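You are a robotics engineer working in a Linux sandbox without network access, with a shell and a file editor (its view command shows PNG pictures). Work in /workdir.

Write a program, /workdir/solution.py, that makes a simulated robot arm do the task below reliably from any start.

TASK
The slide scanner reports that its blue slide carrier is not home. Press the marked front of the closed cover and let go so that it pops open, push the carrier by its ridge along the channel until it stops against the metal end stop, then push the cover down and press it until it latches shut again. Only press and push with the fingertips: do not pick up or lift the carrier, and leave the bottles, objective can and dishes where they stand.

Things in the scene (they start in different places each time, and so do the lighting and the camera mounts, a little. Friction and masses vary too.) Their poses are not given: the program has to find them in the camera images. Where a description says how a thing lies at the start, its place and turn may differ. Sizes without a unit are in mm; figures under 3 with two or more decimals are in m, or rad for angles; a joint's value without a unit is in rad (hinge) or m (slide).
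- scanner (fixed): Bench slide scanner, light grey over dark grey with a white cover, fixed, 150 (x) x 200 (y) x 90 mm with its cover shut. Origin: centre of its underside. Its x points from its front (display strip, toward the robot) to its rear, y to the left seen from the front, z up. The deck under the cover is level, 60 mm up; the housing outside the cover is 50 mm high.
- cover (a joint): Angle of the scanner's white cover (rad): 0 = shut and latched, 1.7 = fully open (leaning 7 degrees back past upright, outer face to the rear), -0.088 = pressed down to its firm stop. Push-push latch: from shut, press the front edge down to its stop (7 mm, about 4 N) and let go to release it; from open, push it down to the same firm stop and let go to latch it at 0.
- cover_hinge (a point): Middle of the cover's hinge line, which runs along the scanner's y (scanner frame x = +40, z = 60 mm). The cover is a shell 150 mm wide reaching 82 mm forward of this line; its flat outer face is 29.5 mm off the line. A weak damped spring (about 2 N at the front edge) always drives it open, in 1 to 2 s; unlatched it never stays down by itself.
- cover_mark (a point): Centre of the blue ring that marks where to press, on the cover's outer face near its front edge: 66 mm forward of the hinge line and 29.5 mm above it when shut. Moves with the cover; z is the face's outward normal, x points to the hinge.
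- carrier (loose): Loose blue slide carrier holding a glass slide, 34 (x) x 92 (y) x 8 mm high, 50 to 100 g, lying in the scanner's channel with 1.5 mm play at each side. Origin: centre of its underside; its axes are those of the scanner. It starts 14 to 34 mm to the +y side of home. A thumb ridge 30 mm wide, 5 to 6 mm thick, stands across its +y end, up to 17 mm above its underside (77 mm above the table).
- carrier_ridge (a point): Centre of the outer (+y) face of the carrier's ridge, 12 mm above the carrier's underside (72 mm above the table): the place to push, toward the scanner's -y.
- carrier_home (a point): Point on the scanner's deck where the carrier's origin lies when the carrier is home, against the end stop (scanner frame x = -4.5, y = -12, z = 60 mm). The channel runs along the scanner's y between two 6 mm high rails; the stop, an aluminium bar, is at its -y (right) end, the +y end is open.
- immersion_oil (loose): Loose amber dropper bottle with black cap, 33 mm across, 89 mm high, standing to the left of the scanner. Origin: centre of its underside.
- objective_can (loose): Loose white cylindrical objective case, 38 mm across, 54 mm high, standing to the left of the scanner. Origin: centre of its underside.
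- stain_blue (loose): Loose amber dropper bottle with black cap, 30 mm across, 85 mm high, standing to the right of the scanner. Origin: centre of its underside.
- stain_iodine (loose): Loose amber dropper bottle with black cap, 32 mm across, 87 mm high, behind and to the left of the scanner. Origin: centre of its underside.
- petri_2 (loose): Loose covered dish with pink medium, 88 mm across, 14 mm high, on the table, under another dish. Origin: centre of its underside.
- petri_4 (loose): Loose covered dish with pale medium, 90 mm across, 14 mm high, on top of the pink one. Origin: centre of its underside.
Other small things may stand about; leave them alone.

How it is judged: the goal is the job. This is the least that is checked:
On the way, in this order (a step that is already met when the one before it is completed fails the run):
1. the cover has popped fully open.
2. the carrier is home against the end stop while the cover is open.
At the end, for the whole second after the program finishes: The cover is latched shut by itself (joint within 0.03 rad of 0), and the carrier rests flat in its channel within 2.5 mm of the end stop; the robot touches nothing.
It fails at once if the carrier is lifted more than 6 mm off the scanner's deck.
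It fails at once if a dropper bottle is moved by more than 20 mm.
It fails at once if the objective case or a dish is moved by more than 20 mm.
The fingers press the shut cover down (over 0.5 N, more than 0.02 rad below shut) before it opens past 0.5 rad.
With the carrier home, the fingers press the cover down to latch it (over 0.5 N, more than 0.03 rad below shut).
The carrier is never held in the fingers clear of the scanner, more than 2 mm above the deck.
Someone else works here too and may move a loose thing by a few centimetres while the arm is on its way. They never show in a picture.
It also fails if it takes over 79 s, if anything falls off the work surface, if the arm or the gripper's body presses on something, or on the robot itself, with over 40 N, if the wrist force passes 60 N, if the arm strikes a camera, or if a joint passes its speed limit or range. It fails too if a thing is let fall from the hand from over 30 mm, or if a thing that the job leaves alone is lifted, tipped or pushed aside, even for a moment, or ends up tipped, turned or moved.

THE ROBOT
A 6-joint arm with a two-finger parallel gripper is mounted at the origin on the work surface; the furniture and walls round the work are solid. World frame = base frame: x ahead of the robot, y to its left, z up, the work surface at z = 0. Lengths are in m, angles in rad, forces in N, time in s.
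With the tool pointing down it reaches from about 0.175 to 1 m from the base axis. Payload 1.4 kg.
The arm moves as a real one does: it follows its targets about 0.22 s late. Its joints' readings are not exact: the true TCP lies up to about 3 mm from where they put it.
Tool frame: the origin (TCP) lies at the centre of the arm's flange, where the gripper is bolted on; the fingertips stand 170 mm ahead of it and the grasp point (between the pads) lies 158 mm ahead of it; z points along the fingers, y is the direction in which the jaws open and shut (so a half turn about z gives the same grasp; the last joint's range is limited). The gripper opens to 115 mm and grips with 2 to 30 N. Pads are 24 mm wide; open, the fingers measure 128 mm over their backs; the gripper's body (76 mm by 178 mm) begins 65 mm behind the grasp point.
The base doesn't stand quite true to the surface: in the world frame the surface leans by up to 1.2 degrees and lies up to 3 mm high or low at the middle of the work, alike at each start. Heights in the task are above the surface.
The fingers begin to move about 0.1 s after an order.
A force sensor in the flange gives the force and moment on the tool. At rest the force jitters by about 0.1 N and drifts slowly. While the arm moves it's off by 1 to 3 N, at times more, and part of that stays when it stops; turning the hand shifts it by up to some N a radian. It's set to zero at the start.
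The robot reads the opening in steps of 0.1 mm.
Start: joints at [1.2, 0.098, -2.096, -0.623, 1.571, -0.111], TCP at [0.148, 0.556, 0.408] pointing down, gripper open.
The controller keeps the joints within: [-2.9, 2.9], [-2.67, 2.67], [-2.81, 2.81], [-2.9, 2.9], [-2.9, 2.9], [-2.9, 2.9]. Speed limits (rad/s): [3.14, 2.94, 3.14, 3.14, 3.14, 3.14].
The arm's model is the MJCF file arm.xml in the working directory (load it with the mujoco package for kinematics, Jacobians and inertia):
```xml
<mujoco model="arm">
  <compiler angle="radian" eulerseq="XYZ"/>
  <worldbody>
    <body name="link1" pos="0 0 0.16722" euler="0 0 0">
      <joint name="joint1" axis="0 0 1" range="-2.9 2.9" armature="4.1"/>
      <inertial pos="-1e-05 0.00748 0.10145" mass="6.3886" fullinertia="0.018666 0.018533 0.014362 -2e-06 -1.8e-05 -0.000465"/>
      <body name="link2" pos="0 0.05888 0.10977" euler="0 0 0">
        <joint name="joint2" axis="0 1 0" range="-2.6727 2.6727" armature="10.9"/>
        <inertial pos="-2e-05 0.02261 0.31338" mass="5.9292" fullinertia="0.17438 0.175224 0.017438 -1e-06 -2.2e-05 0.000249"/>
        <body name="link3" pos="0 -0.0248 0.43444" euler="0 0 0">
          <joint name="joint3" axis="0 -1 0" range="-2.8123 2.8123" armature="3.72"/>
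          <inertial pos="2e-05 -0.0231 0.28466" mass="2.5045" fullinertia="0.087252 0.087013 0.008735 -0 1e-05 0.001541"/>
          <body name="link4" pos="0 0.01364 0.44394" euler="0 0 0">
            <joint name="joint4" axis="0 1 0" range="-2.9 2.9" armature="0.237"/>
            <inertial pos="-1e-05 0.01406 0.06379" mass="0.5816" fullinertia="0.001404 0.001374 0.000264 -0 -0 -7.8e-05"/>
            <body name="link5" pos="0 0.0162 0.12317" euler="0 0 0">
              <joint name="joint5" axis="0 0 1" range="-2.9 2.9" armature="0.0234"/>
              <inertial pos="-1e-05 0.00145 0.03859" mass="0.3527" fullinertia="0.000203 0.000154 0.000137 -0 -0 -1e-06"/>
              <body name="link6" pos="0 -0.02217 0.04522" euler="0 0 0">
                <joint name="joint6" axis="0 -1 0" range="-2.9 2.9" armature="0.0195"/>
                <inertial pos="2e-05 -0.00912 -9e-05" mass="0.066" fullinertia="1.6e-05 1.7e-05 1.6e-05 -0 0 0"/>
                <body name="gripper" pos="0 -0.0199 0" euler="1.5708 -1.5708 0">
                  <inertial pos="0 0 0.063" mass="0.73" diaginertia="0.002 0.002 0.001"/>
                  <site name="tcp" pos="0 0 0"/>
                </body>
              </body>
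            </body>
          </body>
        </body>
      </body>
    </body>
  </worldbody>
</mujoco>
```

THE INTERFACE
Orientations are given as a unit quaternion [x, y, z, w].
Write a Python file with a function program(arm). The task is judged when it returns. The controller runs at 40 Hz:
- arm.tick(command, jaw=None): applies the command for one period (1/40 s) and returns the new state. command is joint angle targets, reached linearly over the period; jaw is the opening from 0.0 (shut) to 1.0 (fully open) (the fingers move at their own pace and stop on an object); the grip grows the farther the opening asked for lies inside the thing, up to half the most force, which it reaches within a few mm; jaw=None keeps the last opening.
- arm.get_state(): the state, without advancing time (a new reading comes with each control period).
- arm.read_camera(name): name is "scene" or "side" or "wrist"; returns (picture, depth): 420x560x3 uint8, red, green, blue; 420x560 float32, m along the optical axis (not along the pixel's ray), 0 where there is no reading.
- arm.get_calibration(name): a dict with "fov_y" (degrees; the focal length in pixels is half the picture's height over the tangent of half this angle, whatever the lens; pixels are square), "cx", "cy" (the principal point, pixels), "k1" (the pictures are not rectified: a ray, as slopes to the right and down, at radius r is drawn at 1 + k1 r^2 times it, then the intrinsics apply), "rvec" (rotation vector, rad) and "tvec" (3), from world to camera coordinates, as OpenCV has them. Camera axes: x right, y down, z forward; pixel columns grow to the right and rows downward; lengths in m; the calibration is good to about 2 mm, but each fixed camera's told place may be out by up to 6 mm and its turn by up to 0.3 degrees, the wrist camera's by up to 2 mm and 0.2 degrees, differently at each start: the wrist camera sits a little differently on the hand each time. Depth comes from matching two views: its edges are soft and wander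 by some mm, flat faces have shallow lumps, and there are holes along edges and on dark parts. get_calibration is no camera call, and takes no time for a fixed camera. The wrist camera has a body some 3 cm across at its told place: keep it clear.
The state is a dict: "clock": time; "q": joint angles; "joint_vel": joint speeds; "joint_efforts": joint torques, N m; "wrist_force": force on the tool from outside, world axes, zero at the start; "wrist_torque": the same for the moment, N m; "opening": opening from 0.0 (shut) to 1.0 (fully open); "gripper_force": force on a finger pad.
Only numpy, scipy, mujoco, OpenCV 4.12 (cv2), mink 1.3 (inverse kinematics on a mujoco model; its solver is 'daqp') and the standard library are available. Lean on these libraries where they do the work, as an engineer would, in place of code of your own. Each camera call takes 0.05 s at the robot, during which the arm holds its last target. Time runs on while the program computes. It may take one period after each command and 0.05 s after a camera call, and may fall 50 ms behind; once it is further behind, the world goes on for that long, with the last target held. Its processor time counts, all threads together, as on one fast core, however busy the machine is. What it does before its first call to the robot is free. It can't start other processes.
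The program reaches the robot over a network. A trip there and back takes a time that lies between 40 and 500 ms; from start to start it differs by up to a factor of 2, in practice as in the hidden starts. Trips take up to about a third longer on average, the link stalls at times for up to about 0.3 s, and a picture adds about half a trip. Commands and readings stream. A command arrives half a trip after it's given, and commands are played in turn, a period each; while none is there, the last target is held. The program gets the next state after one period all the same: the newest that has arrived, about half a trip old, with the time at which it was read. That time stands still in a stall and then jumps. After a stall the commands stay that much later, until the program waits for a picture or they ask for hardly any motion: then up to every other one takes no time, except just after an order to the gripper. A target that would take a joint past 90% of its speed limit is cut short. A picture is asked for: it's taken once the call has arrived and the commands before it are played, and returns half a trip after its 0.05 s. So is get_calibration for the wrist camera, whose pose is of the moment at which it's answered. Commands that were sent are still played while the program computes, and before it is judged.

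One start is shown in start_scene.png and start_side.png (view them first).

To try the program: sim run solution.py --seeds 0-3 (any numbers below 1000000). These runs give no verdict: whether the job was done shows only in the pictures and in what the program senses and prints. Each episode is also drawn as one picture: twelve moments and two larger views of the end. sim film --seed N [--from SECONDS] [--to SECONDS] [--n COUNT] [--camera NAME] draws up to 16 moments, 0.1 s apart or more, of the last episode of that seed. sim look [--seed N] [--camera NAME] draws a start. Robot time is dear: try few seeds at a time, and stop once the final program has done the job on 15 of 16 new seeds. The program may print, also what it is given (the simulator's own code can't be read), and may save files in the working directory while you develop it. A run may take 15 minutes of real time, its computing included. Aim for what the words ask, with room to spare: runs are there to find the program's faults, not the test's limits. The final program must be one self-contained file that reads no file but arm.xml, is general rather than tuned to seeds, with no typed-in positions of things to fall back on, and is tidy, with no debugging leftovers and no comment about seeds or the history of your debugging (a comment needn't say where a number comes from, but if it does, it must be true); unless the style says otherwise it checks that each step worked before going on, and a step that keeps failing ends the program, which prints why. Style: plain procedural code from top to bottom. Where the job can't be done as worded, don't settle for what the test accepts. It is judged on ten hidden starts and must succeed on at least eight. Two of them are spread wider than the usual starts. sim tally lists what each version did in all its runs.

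View /workdir/start_scene.png

View /workdir/start_side.png

```bash
cd /workdir; ls -la; sim --help; sim run --help; sim film --help; sim look --help; nproc; python -c "import matplotlib; print(1)"
```

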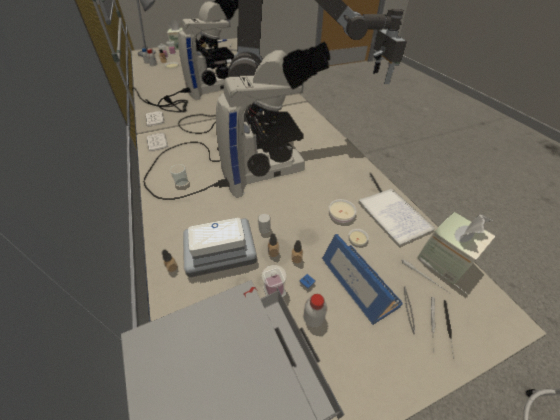

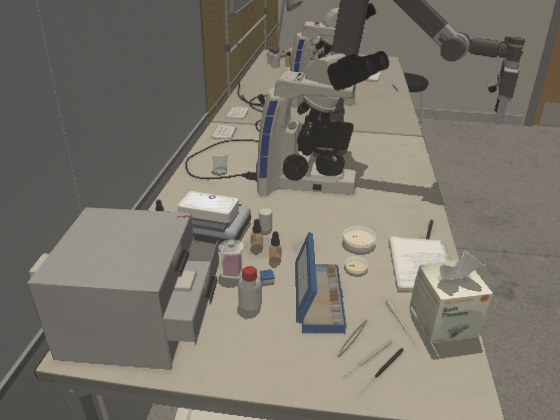

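```text
total 600
drwxr-xr-x  3 agent agent   4096 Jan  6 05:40 .
drwxr-xr-x 23 root  root    4096 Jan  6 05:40 ..
-rw-r--r--  1 agent agent   2082 Jan  1  1970 arm.xml
drwxr-xr-x  2 agent agent   4096 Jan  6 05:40 pics
-rw-r--r--  1 agent agent 342000 Jan  1  1970 start_scene.png
-rw-r--r--  1 agent agent 252882 Jan  1  1970 start_side.png
usage: sim [-h] {run,look,film,tally} ...

positional arguments:
  {run,look,film,tally}

options:
  -h, --help            show this help message and exit
usage: sim run [-h] [--seeds SEEDS] [--film] program

positional arguments:
  program

options:
  -h, --help     show this help message and exit
  --seeds SEEDS
  --film
usage: sim film [-h] [--seed SEED] [--from START] [--to STOP] [--n N]
                [--camera CAMERA]

options:
  -h, --help       show this help message and exit
  --seed SEED
  --from START
  --to STOP
  --n N
  --camera CAMERA
usage: sim look [-h] [--seed SEED] [--camera CAMERA]

options:
  -h, --help       show this help message and exit
  --seed SEED
  --camera CAMERA
4
Traceback (most recent call last):
  File "<string>", line 1, in <module>
    import matplotlib; print(1)
    ^^^^^^^^^^^^^^^^^
ModuleNotFoundError: No module named 'matplotlib'
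```

```bash
cd /workdir; mkdir -p dev; cat > dev/p0.py <<'E'
import numpy as np, pickle, time
def program(arm):
    out={}
    s=arm.get_state(); print(s)
    for n in ("scene","side","wrist"):
        im,d=arm.read_camera(n); c=arm.get_calibration(n)
        out[n]=(im,d,c); print(n,c,arm.get_state()["clock"])
    pickle.dump(out,open("dev/d0_%d.pkl"%int(abs(out["scene"][2]["tvec"][0])*1e6),"wb"))
E
sim run dev/p0.py --seeds 0-3; ls dev pics
```

```text
seed 0: ran (2.91 s)
  peaks (forces smoothed over 0.04 s; joint_speed as a share of its limit): {'wrist_N': 0.03, 'joint_speed': 0.0}
  printed:
    {'clock': 0.0, 'q': array([ 1.19959937,  0.09858549, -2.09571284, -0.62243018,  1.5708041 ,
           -0.11141492]), 'joint_vel': array([ 6.91542296e-04, -2.71103680e-04, -9.80737327e-04, -1.01901842e-04,
           -8.63011932e-04, -9.76807440e-05]), 'joint_efforts': array([-1.43474017e-01, -1.76481264e+01,  1.52660045e+01, -2.30725324e+00,
           -1.27291312e-02,  8.93525036e-03]), 'wrist_force': array([0., 0., 0.]), 'wrist_torque': array([-7.69815879e-05, -1.08315554e-03,  6.55212048e-04]), 'gripper_force': 0.0, 'opening': 1.0004778453518681}
    scene {'fov_y': 74.0, 'cx': 279.28524543063156, 'cy': 204.55893438551195, 'k1': -0.02760302521102197, 'rvec': array([ 2.03414176,  1.35727953, -0.57503478]), 'tvec': array([-0.10871531, -0.35025585,  1.31356511])} 0.3167
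    side {'fov_y': 47.0131726717654, 'cx': 282.50357895107874, 'cy': 203.72123973805694, 'k1': -0.07419940574473118, 'rvec': array([ 1.46839733,  1.71508586, -1.02023156]), 'tvec': array([ 0.20860431, -0.19700329,  1.83747263])} 0.7667
    wrist {'fov_y': 63.755367658610794, 'cx': 282.2571645185777, 'cy': 211.16317329015882, 'k1': -0.0328309496494805, 'rvec': array([-2.86963556,  0.3758813 ,  0.04812909]), 'tvec': array([-0.02010307,  0.52459782,  0.53427717])} 1.475
seed 1: ran (2.85 s)
  peaks (forces smoothed over 0.04 s; joint_speed as a share of its limit): {'wrist_N': 0.03, 'joint_speed': 0.0}
  printed:
    {'clock': 0.0, 'q': array([ 1.1996064 ,  0.09859193, -2.09572264, -0.62243717,  1.57080608,
           -0.11139632]), 'joint_vel': array([-8.51664881e-05,  2.76421843e-04, -8.15078733e-04,  3.18811673e-04,
            1.29832617e-03,  8.82347373e-04]), 'joint_efforts': array([-1.38552575e-01, -1.76778863e+01,  1.52772369e+01, -2.30388289e+00,
            1.23494390e-02,  2.09914359e-02]), 'wrist_force': array([0., 0., 0.]), 'wrist_torque': array([0.01255439, 0.00836911, 0.00473063]), 'gripper_force': 0.0, 'opening': 1.0004778453518681}
    scene {'fov_y': 74.0, 'cx': 279.28524543063156, 'cy': 204.55893438551195, 'k1': -0.02760302521102197, 'rvec': array([ 2.05455918,  1.36870292, -0.53428697]), 'tvec': array([-0.15413717, -0.39550893,  1.3070342 ])} 0.3083
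    side {'fov_y': 47.0131726717654, 'cx': 282.50357895107874, 'cy': 203.72123973805694, 'k1': -0.07419940574473118, 'rvec': array([ 1.47290922,  1.73563892, -1.00748405]), 'tvec': array([ 0.21626529, -0.21942386,  1.85995402])} 0.7333
    wrist {'fov_y': 63.755367658610794, 'cx': 282.2571645185777, 'cy': 211.16317329015882, 'k1': -0.0328309496494805, 'rvec': array([-2.86963556,  0.37588093,  0.0481295 ]), 'tvec': array([-0.02010415,  0.52459777,  0.53427678])} 1.425
seed 2: ran (2.55 s)
  peaks (forces smoothed over 0.04 s; joint_speed as a share of its limit): {'wrist_N': 0.03, 'joint_speed': 0.0}
  printed:
    {'clock': 0.0, 'q': array([ 1.19961587,  0.09859217, -2.09571812, -0.62243083,  1.57079843,
           -0.11139068]), 'joint_vel': array([-0.00022523, -0.00042484,  0.0008583 ,  0.00077081,  0.00075409,
           -0.00092356]), 'joint_efforts': array([-1.43392488e-01, -1.76978913e+01,  1.52651176e+01, -2.30770567e+00,
           -1.06698442e-02, -1.64904781e-02]), 'wrist_force': array([0., 0., 0.]), 'wrist_torque': array([-0.00019272,  0.00182388,  0.00137537]), 'gripper_force': 0.0, 'opening': 1.0004778453518681}
    scene {'fov_y': 74.0, 'cx': 279.28524543063156, 'cy': 204.55893438551195, 'k1': -0.02760302521102197, 'rvec': array([ 2.03198939,  1.40030214, -0.53976684]), 'tvec': array([-0.10072563, -0.38250367,  1.30588863])} 0.25
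    side {'fov_y': 47.0131726717654, 'cx': 282.50357895107874, 'cy': 203.72123973805694, 'k1': -0.07419940574473118, 'rvec': array([ 1.49437966,  1.70496522, -1.00033727]), 'tvec': array([ 0.17538096, -0.21989019,  1.86670548])} 0.6
    wrist {'fov_y': 63.755367658610794, 'cx': 282.2571645185777, 'cy': 211.16317329015882, 'k1': -0.0328309496494805, 'rvec': array([-2.86963555,  0.37588136,  0.04812904]), 'tvec': array([-0.02010632,  0.52459864,  0.53427697])} 1.15
seed 3: ran (2.9 s)
  peaks (forces smoothed over 0.04 s; joint_speed as a share of its limit): {'wrist_N': 0.03, 'joint_speed': 0.0}
  printed:
    {'clock': 0.0, 'q': array([ 1.19960905,  0.0985909 , -2.09572514, -0.62243163,  1.57081554,
           -0.11140003]), 'joint_vel': array([-0.0004102 ,  0.00063962,  0.00026697,  0.00099439, -0.00014837,
           -0.0006598 ]), 'joint_efforts': array([-1.62387249e-01, -1.77315016e+01,  1.52600047e+01, -2.28224438e+00,
            3.95712221e-05, -3.39723021e-03]), 'wrist_force': array([0., 0., 0.]), 'wrist_torque': array([-0.00988337,  0.00154801,  0.00753434]), 'gripper_force': 0.0, 'opening': 1.0004778453518681}
    scene {'fov_y': 74.0, 'cx': 279.28524543063156, 'cy': 204.55893438551195, 'k1': -0.02760302521102197, 'rvec': array([ 2.02344319,  1.3777594 , -0.53939158]), 'tvec': array([-0.13372209, -0.35965383,  1.31701861])} 0.3083
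    side {'fov_y': 47.0131726717654, 'cx': 282.50357895107874, 'cy': 203.72123973805694, 'k1': -0.07419940574473118, 'rvec': array([ 1.46776042,  1.73492563, -0.96892849]), 'tvec': array([ 0.17823456, -0.23098449,  1.84229798])} 0.75
    wrist {'fov_y': 63.755367658610794, 'cx': 282.2571645185777, 'cy': 211.16317329015882, 'k1': -0.0328309496494805, 'rvec': array([-2.86963555,  0.37588133,  0.04812935]), 'tvec': array([-0.02010396,  0.52459785,  0.53427687])} 1.4667
4 run
dev:
d0_100725.pkl
d0_108715.pkl
d0_133722.pkl
d0_154137.pkl
p0.py

pics:
```

```bash
cd /workdir; cat > dev/u.py <<'E'
import numpy as np, cv2, pickle, glob, mujoco
def rays(c):
    f=210/np.tan(np.radians(c['fov_y'])/2)
    u,v=np.meshgrid(np.arange(560),np.arange(420))
    xd=(u-c['cx'])/f; yd=(v-c['cy'])/f
    x,y=xd.copy(),yd.copy()
    for _ in range(6):
        s=1+c['k1']*(x*x+y*y); x=xd/s;y=yd/s
    return np.dstack([x,y,np.ones_like(x)])
def cloud(d,c):
    R=cv2.Rodrigues(np.array(c['rvec']))[0]
    return (rays(c)*d[...,None]-c['tvec'])@R
def campos(c):
    R=cv2.Rodrigues(np.array(c['rvec']))[0]; return -R.T@c['tvec'],R.T
def top(views,x0,x1,y0,y1,res,zmax=0.6):
    H=int((x1-x0)/res);W=int((y1-y0)/res)
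    img=np.zeros((H,W,3),np.uint8);hz=np.full((H,W),-0.05)
    P=np.vstack([cloud(d,c)[d>0] for im,d,c in views]);C=np.vstack([im[d>0] for im,d,c in views])
    o=np.argsort(P[:,2]);P=P[o];C=C[o]
    i=((x1-P[:,0])/res).astype(int);j=((y1-P[:,1])/res).astype(int)
    k=(i>=0)&(i<H)&(j>=0)&(j<W)&(P[:,2]>-0.05)
    img[i[k],j[k]]=C[k][:,::-1];hz[i[k],j[k]]=P[k,2]
    col=cv2.applyColorMap(np.clip(hz/zmax*255,0,255).astype(np.uint8),cv2.COLORMAP_TURBO);col[hz==-0.05]=0
    return img,col,hz
E
cat > dev/a0.py <<'E'
from u import *
m=mujoco.MjModel.from_xml_path('arm.xml');D=mujoco.MjData(m);D.qpos[:]=[1.19959937,0.09858549,-2.09571284,-0.62243018,1.5708041,-0.11141492];mujoco.mj_forward(m,D)
Rt=D.site_xmat[0].reshape(3,3);pt=D.site_xpos[0];print(pt,Rt); print(D.xpos)
rows=[];ims=[]
for f in sorted(glob.glob('dev/d0_*')):
    o=pickle.load(open(f,'rb'))
    for n in o: print(n,campos(o[n][2])[0])
    p,R=campos(o['wrist'][2]);print(Rt.T@(p-pt),Rt.T@R)
    a,b,h=top([o['scene'],o['side']],-0.2,1.1,-0.6,0.7,0.004)
    for im in (a,b):
        for x in np.arange(-0.2,1.1,0.2): cv2.putText(im,'%.1f'%x,(0,int((1.1-x)/.004)),0,.3,(255,255,255))
        for y in np.arange(-0.6,.7,0.2): cv2.putText(im,'%.1f'%y,(int((.7-y)/.004),10),0,.3,(255,255,255))
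    rows.append(np.vstack([a,b]))
    ims.append(np.vstack([cv2.resize(o['scene'][0][170:330,130:330,::-1],None,fx=2.4,fy=2.4,interpolation=cv2.INTER_CUBIC),cv2.resize(o['side'][0][140:300,120:320,::-1],None,fx=2.4,fy=2.4,interpolation=cv2.INTER_CUBIC)]))
cv2.imwrite('pics/top.png',cv2.resize(np.hstack(rows),None,fx=1.5,fy=1.5,interpolation=cv2.INTER_NEAREST))
cv2.imwrite('pics/crop.png',np.hstack(ims))
E
PYTHONPATH=dev python dev/a0.py
```

View /workdir/pics/top.png

View /workdir/pics/crop.png

```text
Traceback (most recent call last):
  File "/workdir/dev/a0.py", line 1, in <module>
    from u import *
  File "/workdir/dev/u.py", line 1, in <module>
    import numpy as np, cv2, pickle, glob, mujoco
ModuleNotFoundError: No module named 'cv2'
```

```text
The path /workdir/pics/top.png does not exist. Please provide a valid path.
```

```text
The path /workdir/pics/crop.png does not exist. Please provide a valid path.
```

View /workdir/pics/top.png

View /workdir/pics/crop.png

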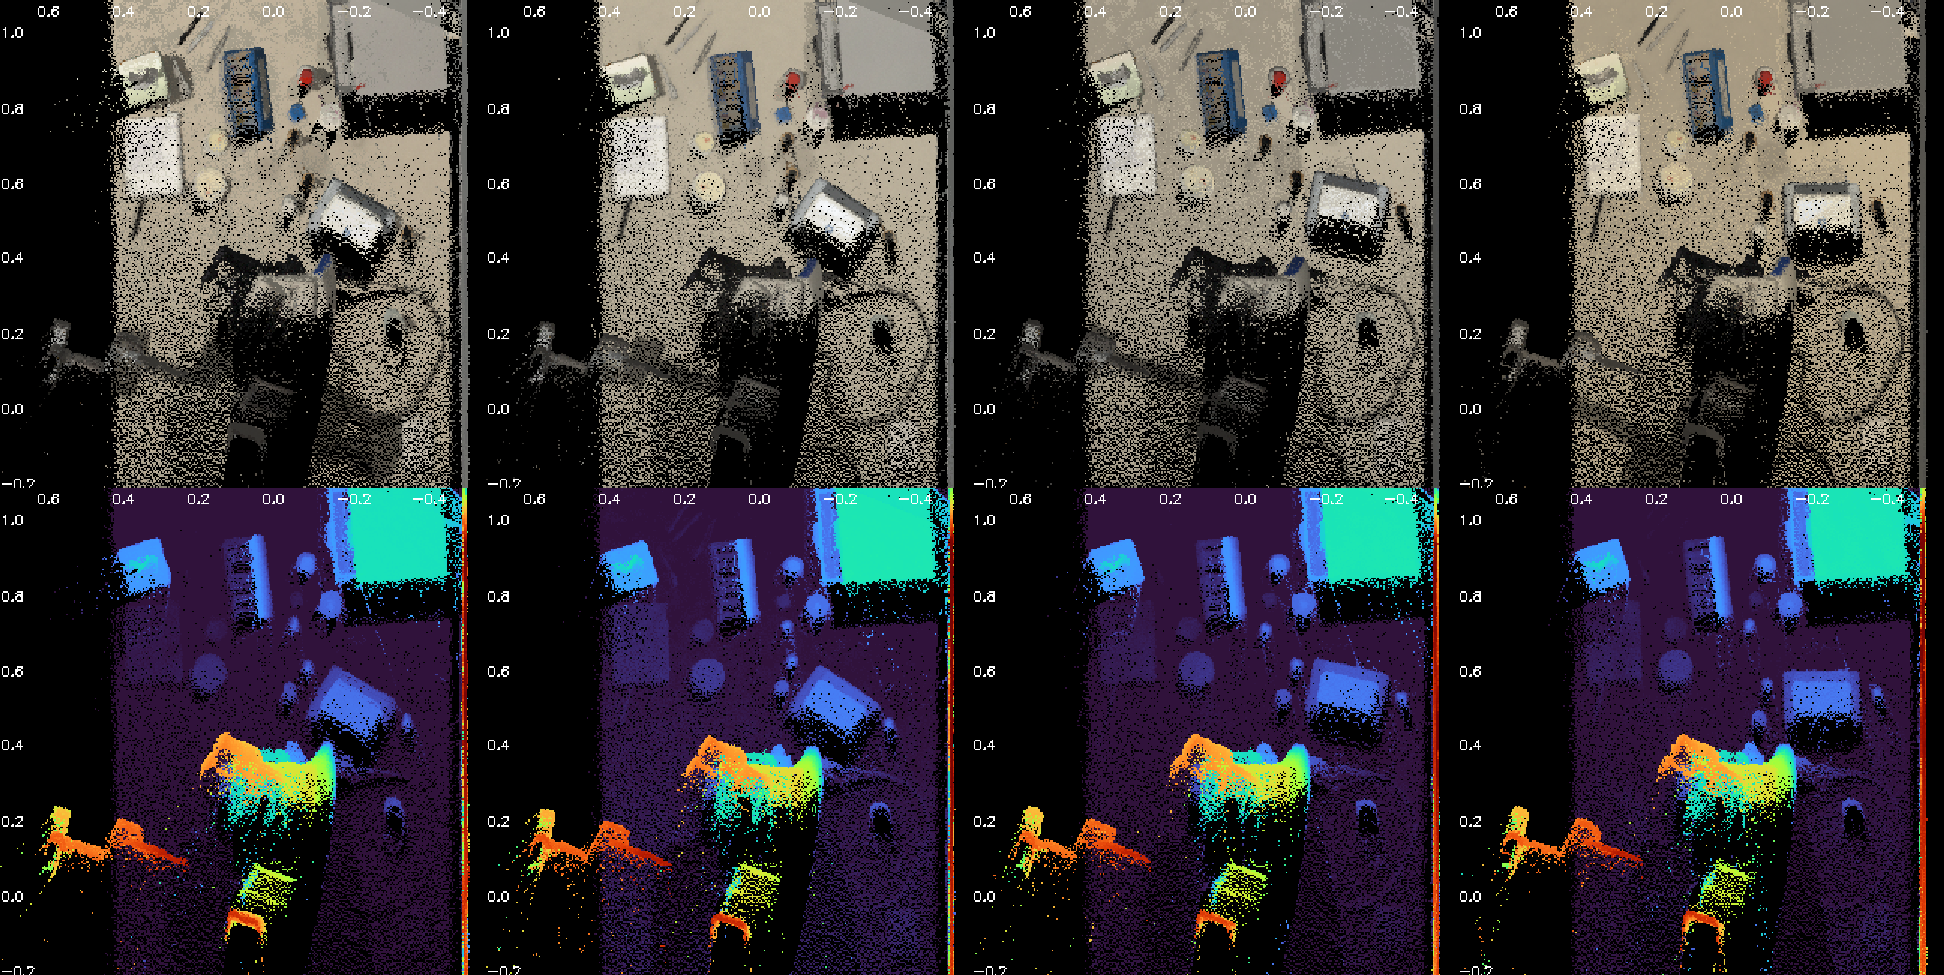

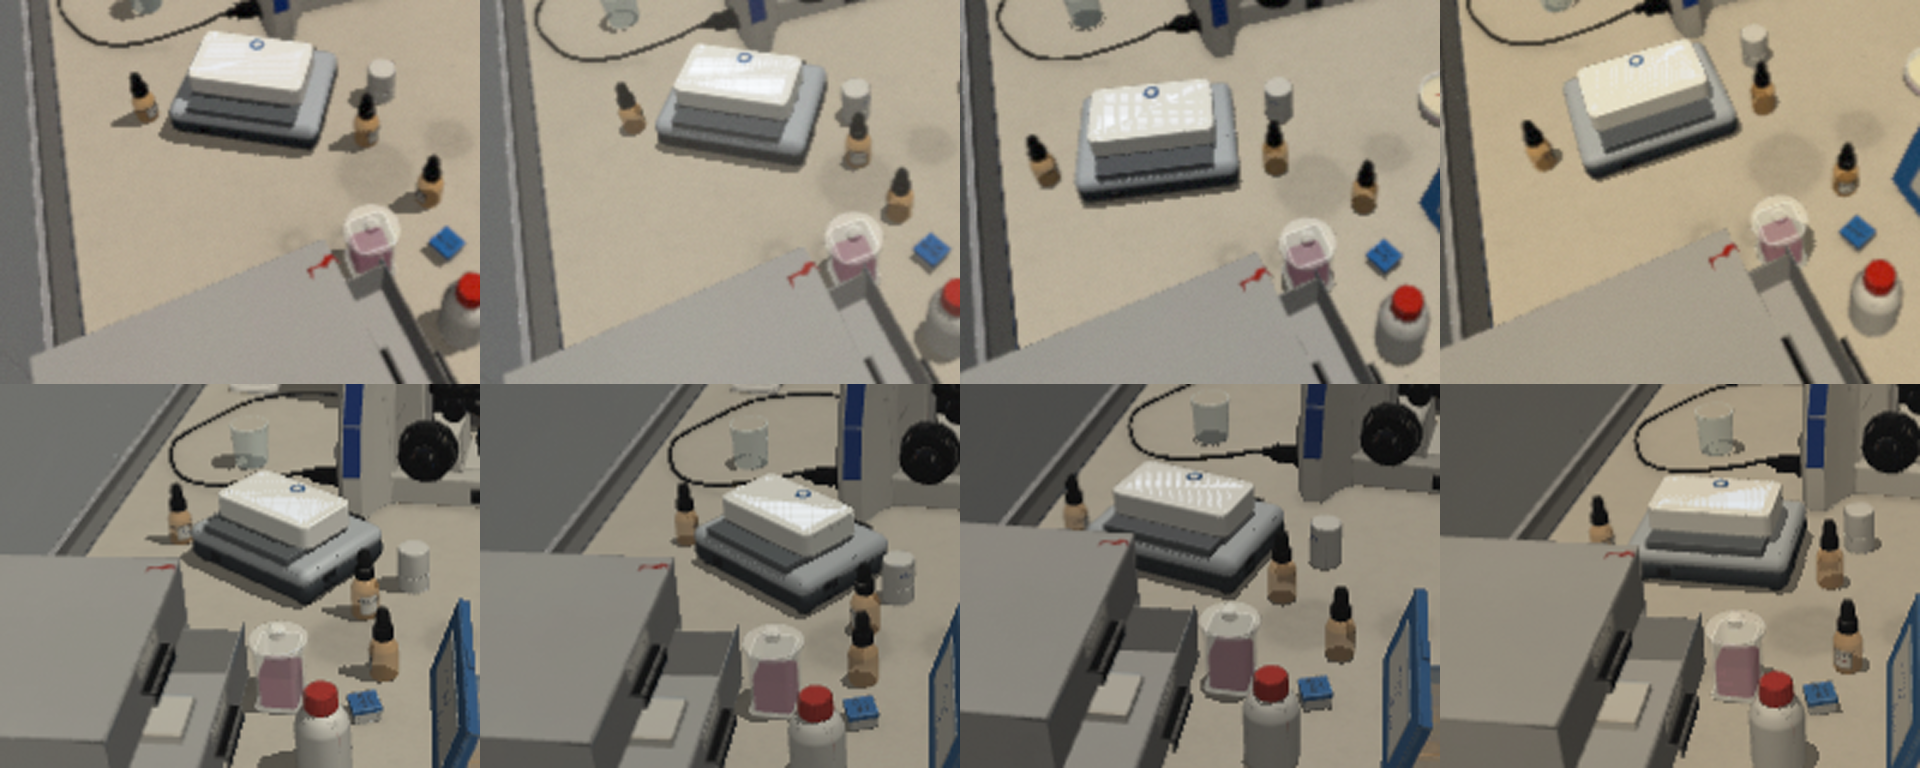

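```bash
cd /workdir; sim look --seed 0; sim look --seed 0 --camera wrist; sim look --seed 0 --camera foo; ls pics; cat > dev/a1.py <<'E'
from u import *
np.set_printoptions(linewidth=250)
fs=sorted(glob.glob('dev/d0_*'))
for f in fs[1:3]:
    o=pickle.load(open(f,'rb'))
    a,b,h=top([o['scene']],0.18,0.48,-0.22,0.22,0.01)
    print('     ',' '.join('%3d'%round(y*100) for y in 0.22-0.01*np.arange(h.shape[1])))
    for i,r in enumerate(h): print('%.2f '%(0.48-0.01*i),' '.join('%3d'%round(z*100) if z>-0.05 else '  .' for z in r))
o=pickle.load(open(fs[1],'rb'))
cv2.imwrite('pics/crop.png',np.vstack([cv2.resize(o['scene'][0][0:200,190:430,::-1],None,fx=4,fy=4,interpolation=cv2.INTER_CUBIC)[:640],cv2.resize(o['side'][0][0:210,240:560,::-1],None,fx=3,fy=3,interpolation=cv2.INTER_CUBIC)]))
E
python dev/a1.py
```

View /workdir/pics/crop.png

```text
picture: /workdir/pics/look_1.png
picture: /workdir/pics/look_2.png
crop.png
look_1.png
look_2.png
top.png
       22  21  20  19  18  17  16  15  14  13  12  11  10   9   8   7   6   5   4   3   2   1   0  -1  -2  -3  -4  -5  -6  -7  -8  -9 -10 -11 -12 -13 -14 -15 -16 -17 -18 -19 -20 -21
0.48    1   1   1   1   1   1   1   1   1   1   1   1   1   1   1   1   1   1   1   1   1   1   1   1   1   1   1   1   1   1   1   2   .   4   5   6   .   .   8   9   9   9   9  10
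0.47    1   1   1   1   1   1   1   1   1   1   1   1   1   1   1   1   1   0   1   1   1   1   1   1   1   1   1   1   1   1   1   1   .   .   .   .   .   .   .   .   .   .   .   9
0.46    1   1   1   1   1   1   1   1   1   1   1   1   1   1   1   1   1   1   1   1   1   1   1   1   1   1   1   1   1   1   1   1   1   2   .   .   .   .   .   .   .   .   .   8
0.45    1   1   1   1   1   1   1   1   1   1   1   1   1   1   1   1   1   1   1   1   1   1   1   1   1   1   1   1   1   1   1   1   0   2   .   .   .   .   .   .   .   .   .   .
0.44    1   1   1   1   1   1   1   1   1   1  43  43  43   1   1   1   1   1   1   1   1   1   1   1   1   1   1   1   1   1   1   0   1   1   .   .   .   3   4   4   6   .   .   .
0.43    1   1   1   1   1   1   1   1   1   1  43  45  46  45  42  42   1   1   1   1   1   1   1   1   1   1   1   1   1   1   1   1   0   1   1   2   2   3   .   4   .   .   .   .
0.42    1   1   1   1   1   1   1   1   1   1  45  46  46  46  45  43  42  40   1   1   1   1   1   1   1   1   0   1   1   1   1   0   1   1   0   .   .   .   .   3   .   .   .   .
0.41    1   1   1   1   1   1   1   1  42  44  46  46  46  45  45  44  44  43  42  42   1   1   1   1   1   1  21   1  11  11  11  11   1   1   1   1   1  13  17  15  12   4   .   .
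0.40    1   1   1   1   1   1   1   1  44  46  46  46  45  45  45  44  44  43  43  43  42  40  20  20  19  20  21   1  11  12  11  11   1   1   1   1   9  20  21  20  17   .   .   .
0.39    1   1   1   1   1   1   1  43  45  46  45  45  45  44  45  44  44  44  43  43  43  42  20  20  20  21  21  21  20  13  13  13  12   1   1   1  24  26  25  25  21  11   2   .
0.38    1   1   1   1   1   1   1  44  45  46  46  45   1  44  44  44  44  44  44  43  43  42  20  20  20  21  21  21  20  19  13  13  12  10   1  26  28  29  29  26  23  15   6   6
0.37    1   1   1   1   1   1   1  46  46  46  45  44  44  19  35  44  44  44  44  43  43  41  20  20  20  20  21  21  21  20  13  13  12  11   1  30  31  31  30  27  24  20   7   6
0.36    1   1   1   1   1   1  45  46  46  46  45  44  44  44  44  45  45  44  43  43  43  43  43  38  36  36  36  36  36  36  36  36  36  36  36  35  32  32  31  28  25  21   7   6
0.35    1   1   1   1   1  43  45  46  46   1  45  45  44  44  20  45  45  44  43  43  43  43  43  43  43  36  36  36  36  37  37  37  37  37  37  37  36  32  32  30  27  20   6   6
0.34    1   1   1   0  42  44  46  45   1  45  45  44  44  44  20  45  44  44  43  43  43  43  43  43  43  42  40  36  36  37  37  37  37  37  37  37  36  32  32  31  28  22   6   5
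0.33    1   1   1   1   1   1  46   1   1   2   5  44  44  32  32  32  44  43  43  43  43  44  43  43  43  42  41  40  36  37  37  37  37  37  37  37  36  32  32  31  28  22   4   1
0.32    1   1   1   1   1   1  45   1   3   4   .  44   6  20  20  20  31  43  43  43  44  43  43  43  43  42  42  39  37  37  37  37  37  37  37  37  36  32  32  32  29  22   .   4
0.31    1   1   1   0  37   1  44   1   .   3   6   6  19  44  20  20  20  43  43  44  43  43  43  43  20  41  40  39  38  37  37  37  37  37  37  37  36  32  32  31  28  20   .   .
0.30    1   1   1  44   1   1   1   1  44  43  32   6  19  20  20  43  20  43  43  43  43  43  43  43  42  27  38  37  37  37  37  37  37  37  37  37  35  32  32  32  28  21   2   2
0.29    1   1   1   1  45   1   1   2  43   5  31   6   7  20  20  42  20  43  43  22  43  43  42  42  27  27  26  37  37  37  37  37  37  37  37  37  35  32  32  32  24  19   2   .
0.28    1   1   1   1   1   1   1   1   .  30   6   6  19  20  20  20  42  43  43  20  20  42   .  20  41  39  37  36  37  36  37  37  37  37  37  37  34  32  32  30  23  17   .   1
0.27    1   1   1   1   1   1   1   2   3   5  17   6   .  20  20  41  20  43  43   .  42   .   .   .  21  25  37  36  20  36  37  37  37  37  37  37  34  32  32  27  22  16   1   1
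0.26    1   1   1   1   1   1   1   9  31   4  16   6  20  20  20  20  20  20  42  42   .   .   .  21  25  20  21  36  36  36  37  36  36  37  37  36  32  32   .  27  18  11   1   1
0.25    1   1   1   1   1   9   1  28   3   4   .   .  20  20  20  20  20  20   .   .  42  41   .  22  20  21  36  21  36  36  36   .  36   .   .  36  32  32  30  27   .   1   1   1
0.24    1   1   1   1   1   1   8   3   .   .   .   .   .  20  41  20  21   .   .   .   .  41   .  22  20  36  35  22  22   .   .   .   .  36   .  32  31  30  28  25  17   3   1   1
0.23    1   1   1   1   7   1   1   .   .   .   .   .  19  20  20  20  21   .   .  41   .   .  40  20  20  21  35  21   .  19  35   .   .  36  35  32   .   .   .  25   9   3   1   1
0.22    1   1   1   1   1   1   1   .   2   3   .  18  19   .  20  20  20  41   .   .   .   .  20  20  21  21  35  21  21   .   .  35   .   .   .  33  30   .   .   .  11   1   1   1
0.21    1   1   1   1  41   1   1   1   .   .   .   .  40  20  20   .   .  41   .   .   .   .   .  20  20   .   .  21  21  35   .   .   .  35   .   .   .   .   .   .   4   1   1   1
0.20    1   1   1  41   1   1   1   2   3   .   .   .   .   .   .   .   .   .   .   .   .  20   .   .   .   .   .  21  20  35  34   .   .   .   .   .   .   .   .   .   6   1   1   1
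0.19    1   1   4   1   3   4   1   2   3   .   .  18  19   .  19   .   .   .   .   .   .  19  19  20   .   .   .  18   .   .   .   .   .   .   .   .   .   .   .   .   1   1   1   1
       22  21  20  19  18  17  16  15  14  13  12  11  10   9   8   7   6   5   4   3   2   1   0  -1  -2  -3  -4  -5  -6  -7  -8  -9 -10 -11 -12 -13 -14 -15 -16 -17 -18 -19 -20 -21
0.48    0   0   0   0  -1  -1   0   0   0   0   0   0   0   0   0   0   0  -1  -1   0   0   0   0   0   0   0   0   0   0   0   0   0   0   0   1   1   0   0   0   0   1   2   3   2
0.47    0   0   0  -1  -1  -1   0   0   0   0   0   0   0   0  -1   0   0   0   0   0   0   0   0   0   0   0   0   0   0   0   0   0   0   0   0   0   0   0   0   0   0   1   .   .
0.46    0   0   0  -1  -1   0   0   0   0   0   0   0   0   0   0  -1   0   0   0   0   0   0   0   0   0   0   0   0   0   0   0   0   0   0   0   0   0   0   0   0   0   0   1   .
0.45    0   0   0   0   0   0   0   0   0   0   0   0   0   0   0   0   0   0   0   0   0   0   0   0   0   0   0   0   0   0   0   0   0   0   0   0   0   0   0   0   0  -1   0   1
0.44    0   0   0   0   0   0   0   0   0   0   0  43  44   0   0   0   0   0   0   0   0   0   0   0   0   0   0   0   0   0   0   0   0   0   0   0   0   0   0   0   0   0  -1   0
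0.43    0   0   0   0   0   0   0   0   0  -1  42  45  45  44  43   0   0   0   0   0   0   0   0   0   0   0   0   0   0   0   0   0   0   0   0   0   0   0   0   0   0  -1  -1   0
0.42    0   0   0   0   0   0   0  -1  -1   0  43  45  45  44  44  43  41  41  39  39   0   0   0   0   0   0   0   0   0  10  10   9   0   0   0   0   0   0  10  12  10   0   0   0
0.41    0   0   0   0   0   0   0   0   0  43  45  45  45  44  44  43  42  42  41  41  40   0   0   0   0   0  19   0  10  10  11  10   0   0   0   0   0  10  18  18  15   3   0   0
0.40    0   0   0   0   0   0   0   0  43  44  45   0   0  38  44  44  43  42  42  42  41  40  19  19  19  19  20  19  11  11  11  10   0   0   0   0   0  22  21  23  20  14   0   0
0.39    0   0   0   0   0   0   0  42  43  44  44   0  38   0  44  43  43  42  42  42  42  41  19  19  19  20  20  20  20  12  12  12  11   9   0   0  25  26  26  25  22  14   4   0
0.38    0   0   0   0   0   0   0  43  44  44   0   0   0  17  43  43  43  43  42  42  42  41  19  19  19  20  20  20  19  19  13  12  11  10   0  27  29  29  29  26  23  19   6   6
0.37    0   0   0   0   0   0  42  44  45  45   0  37   0  18  43  43  43  43  43  42  42  41  33  34  34  33  20  20  19  19  13  12  12  10  29  30  30  30  30  28  25  20   6   6
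0.36    0   0   0   0   0  42  43  45  45  44  44  43   4  43  43  44  44  43  42  42  42  42  42  42  35  35  35  35  35  35  35  35  35  35  36  35  34  31  31  29  26  21   8   5
0.35    0   0   0   0   0  42  43   0  45   0  44  44  43  42  43  44  43  43  42  42  42  42  42  42  42  41  35  35  35  36  36  36  35  35  36  36  35  33  31  30  27  22   9   5
0.34    0   0   0   0  41  43  44  44  43   0  44  43  43  43  43  31  43  43  42  42  42  42  42  42  42  41  41  35  35  36  36  36  36  36  36  36  35  33  31  30  28  23   8   4
0.33    0   0   0   0   0   0  -1   0   0   0  43   5  43  43  19  43  19  42  42  42  42  42  42  42  42  41  41  39  35  36  36  36  36  36  36  36  35  32  31  31  29  24   8   3
0.32    0   0   0   0   0   0   0   0   0   2   4   5  17  43  19  19  42  42  42  42  42  42  42  42  41  41  40  39  36  36  35  36  36  36  36  36  35  31  31  31  29  24   6   .
0.31    0   0   0  42  42   0   0   0   1   .  42   5   5  18  19  19  19  41  42  42  42  42  42  42  41  41  27  37  36  35  36  36  36  36  36  36  35  31  31  31  29  23   4   .
0.30    0   0   0   0   0   0   0   0   1   .   4   5   5  18  42   .  19  42  42  42  42  42  42  41  20  26  39  38  36  36  36  36  36  36  36  36  35  31  31  31  24  23   5   .
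0.29    0   0   0   0   0   0   0   0  42  29  29   5   5   5  19  41  41  42  19  42  42  42  20  19  20  39  38  36  35  35  36  36  36  36  36  36  35  31  31  30  28  17   0   0
0.28    0   0   0   0   0   0   0   0   1  29   .   4  18  19  19  19  40  42  19  42   .  41  41  41  39  20  20  35  35  35  36  36  36  36  36  36  35  31  31  28   .  16  -1   0
0.27    0   0   0   0   0   0   0   0   1   .   .   .  18   8  19  40  41  19  20  41   .  41   .  39  21  38  20  35  35  35  36  35  36  36  36  36  35  31  30  29   .  15   0   0
0.26    0   0   0   0   0   0   0   1  27   .   .   .   .  19  40  19  19  41   .   .   .   .   .   .  23  19  35  25  35  35  20  35  35  36  35  35  31  30   .   .   .  16   0   0
0.25    0   0   0   0   0   0   0   0   1   .   .   .   .  19  19  19  19   .   .   .   .   .   .  38  37  19  20   .  19  35   .   .   .   .  35  35   .  30  29   .  20  16   0   0
0.24    0   0   0   0  40  40   0   0   1   .   .   .  18  19  40  19  19   .   .  40  40   .   .  20   .  20  34  35  35  35   .   .   .   .  35   .  30  30   .   .  20  15   0   0
0.23    0   0   0   0   0   0   0   .   .   .   .   .   .  19  19  19   .   .   .   .   .   .   .  19  19  20   .   .  21  34   .   .   .   .   .  34   .  29  26   .   .   1   0   0
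0.22    0   0   0   0   0  40   0   0   .   .   .   .   .  19   .  19   .   .   .   .   .   .  19  19  19  19   .   .  21  34   .   .  34   .  34   .   .   .   .   .   .   7   0   0
0.21    0   0   0   0   0   0   0   0   0   .   .   .  18  18   .   .   .   .   .   .   .   .   .   .  19   .   .   .  21  33   .   .   .  34  34  32   .   .   .   .   .   0   0   0
0.20    0   0   0   0   0   0   0   0   0   .   .   .   .   .   .   .   .   .   .   .   .   .   .   .   .   .   .   .  20   .   .   .   .   .   .   .   .   .   .   .   5   4   0   0
0.19    0   0   0   2   2   0   0   0   1   .   .   .  17  18   .   .   .   .   .  38   .   .   .   .   .   .   .   .  17  33   .   .   .   .   .   .  27   .   .  20   0   3   0   0
refused: cameras: scene, side, wrist
```

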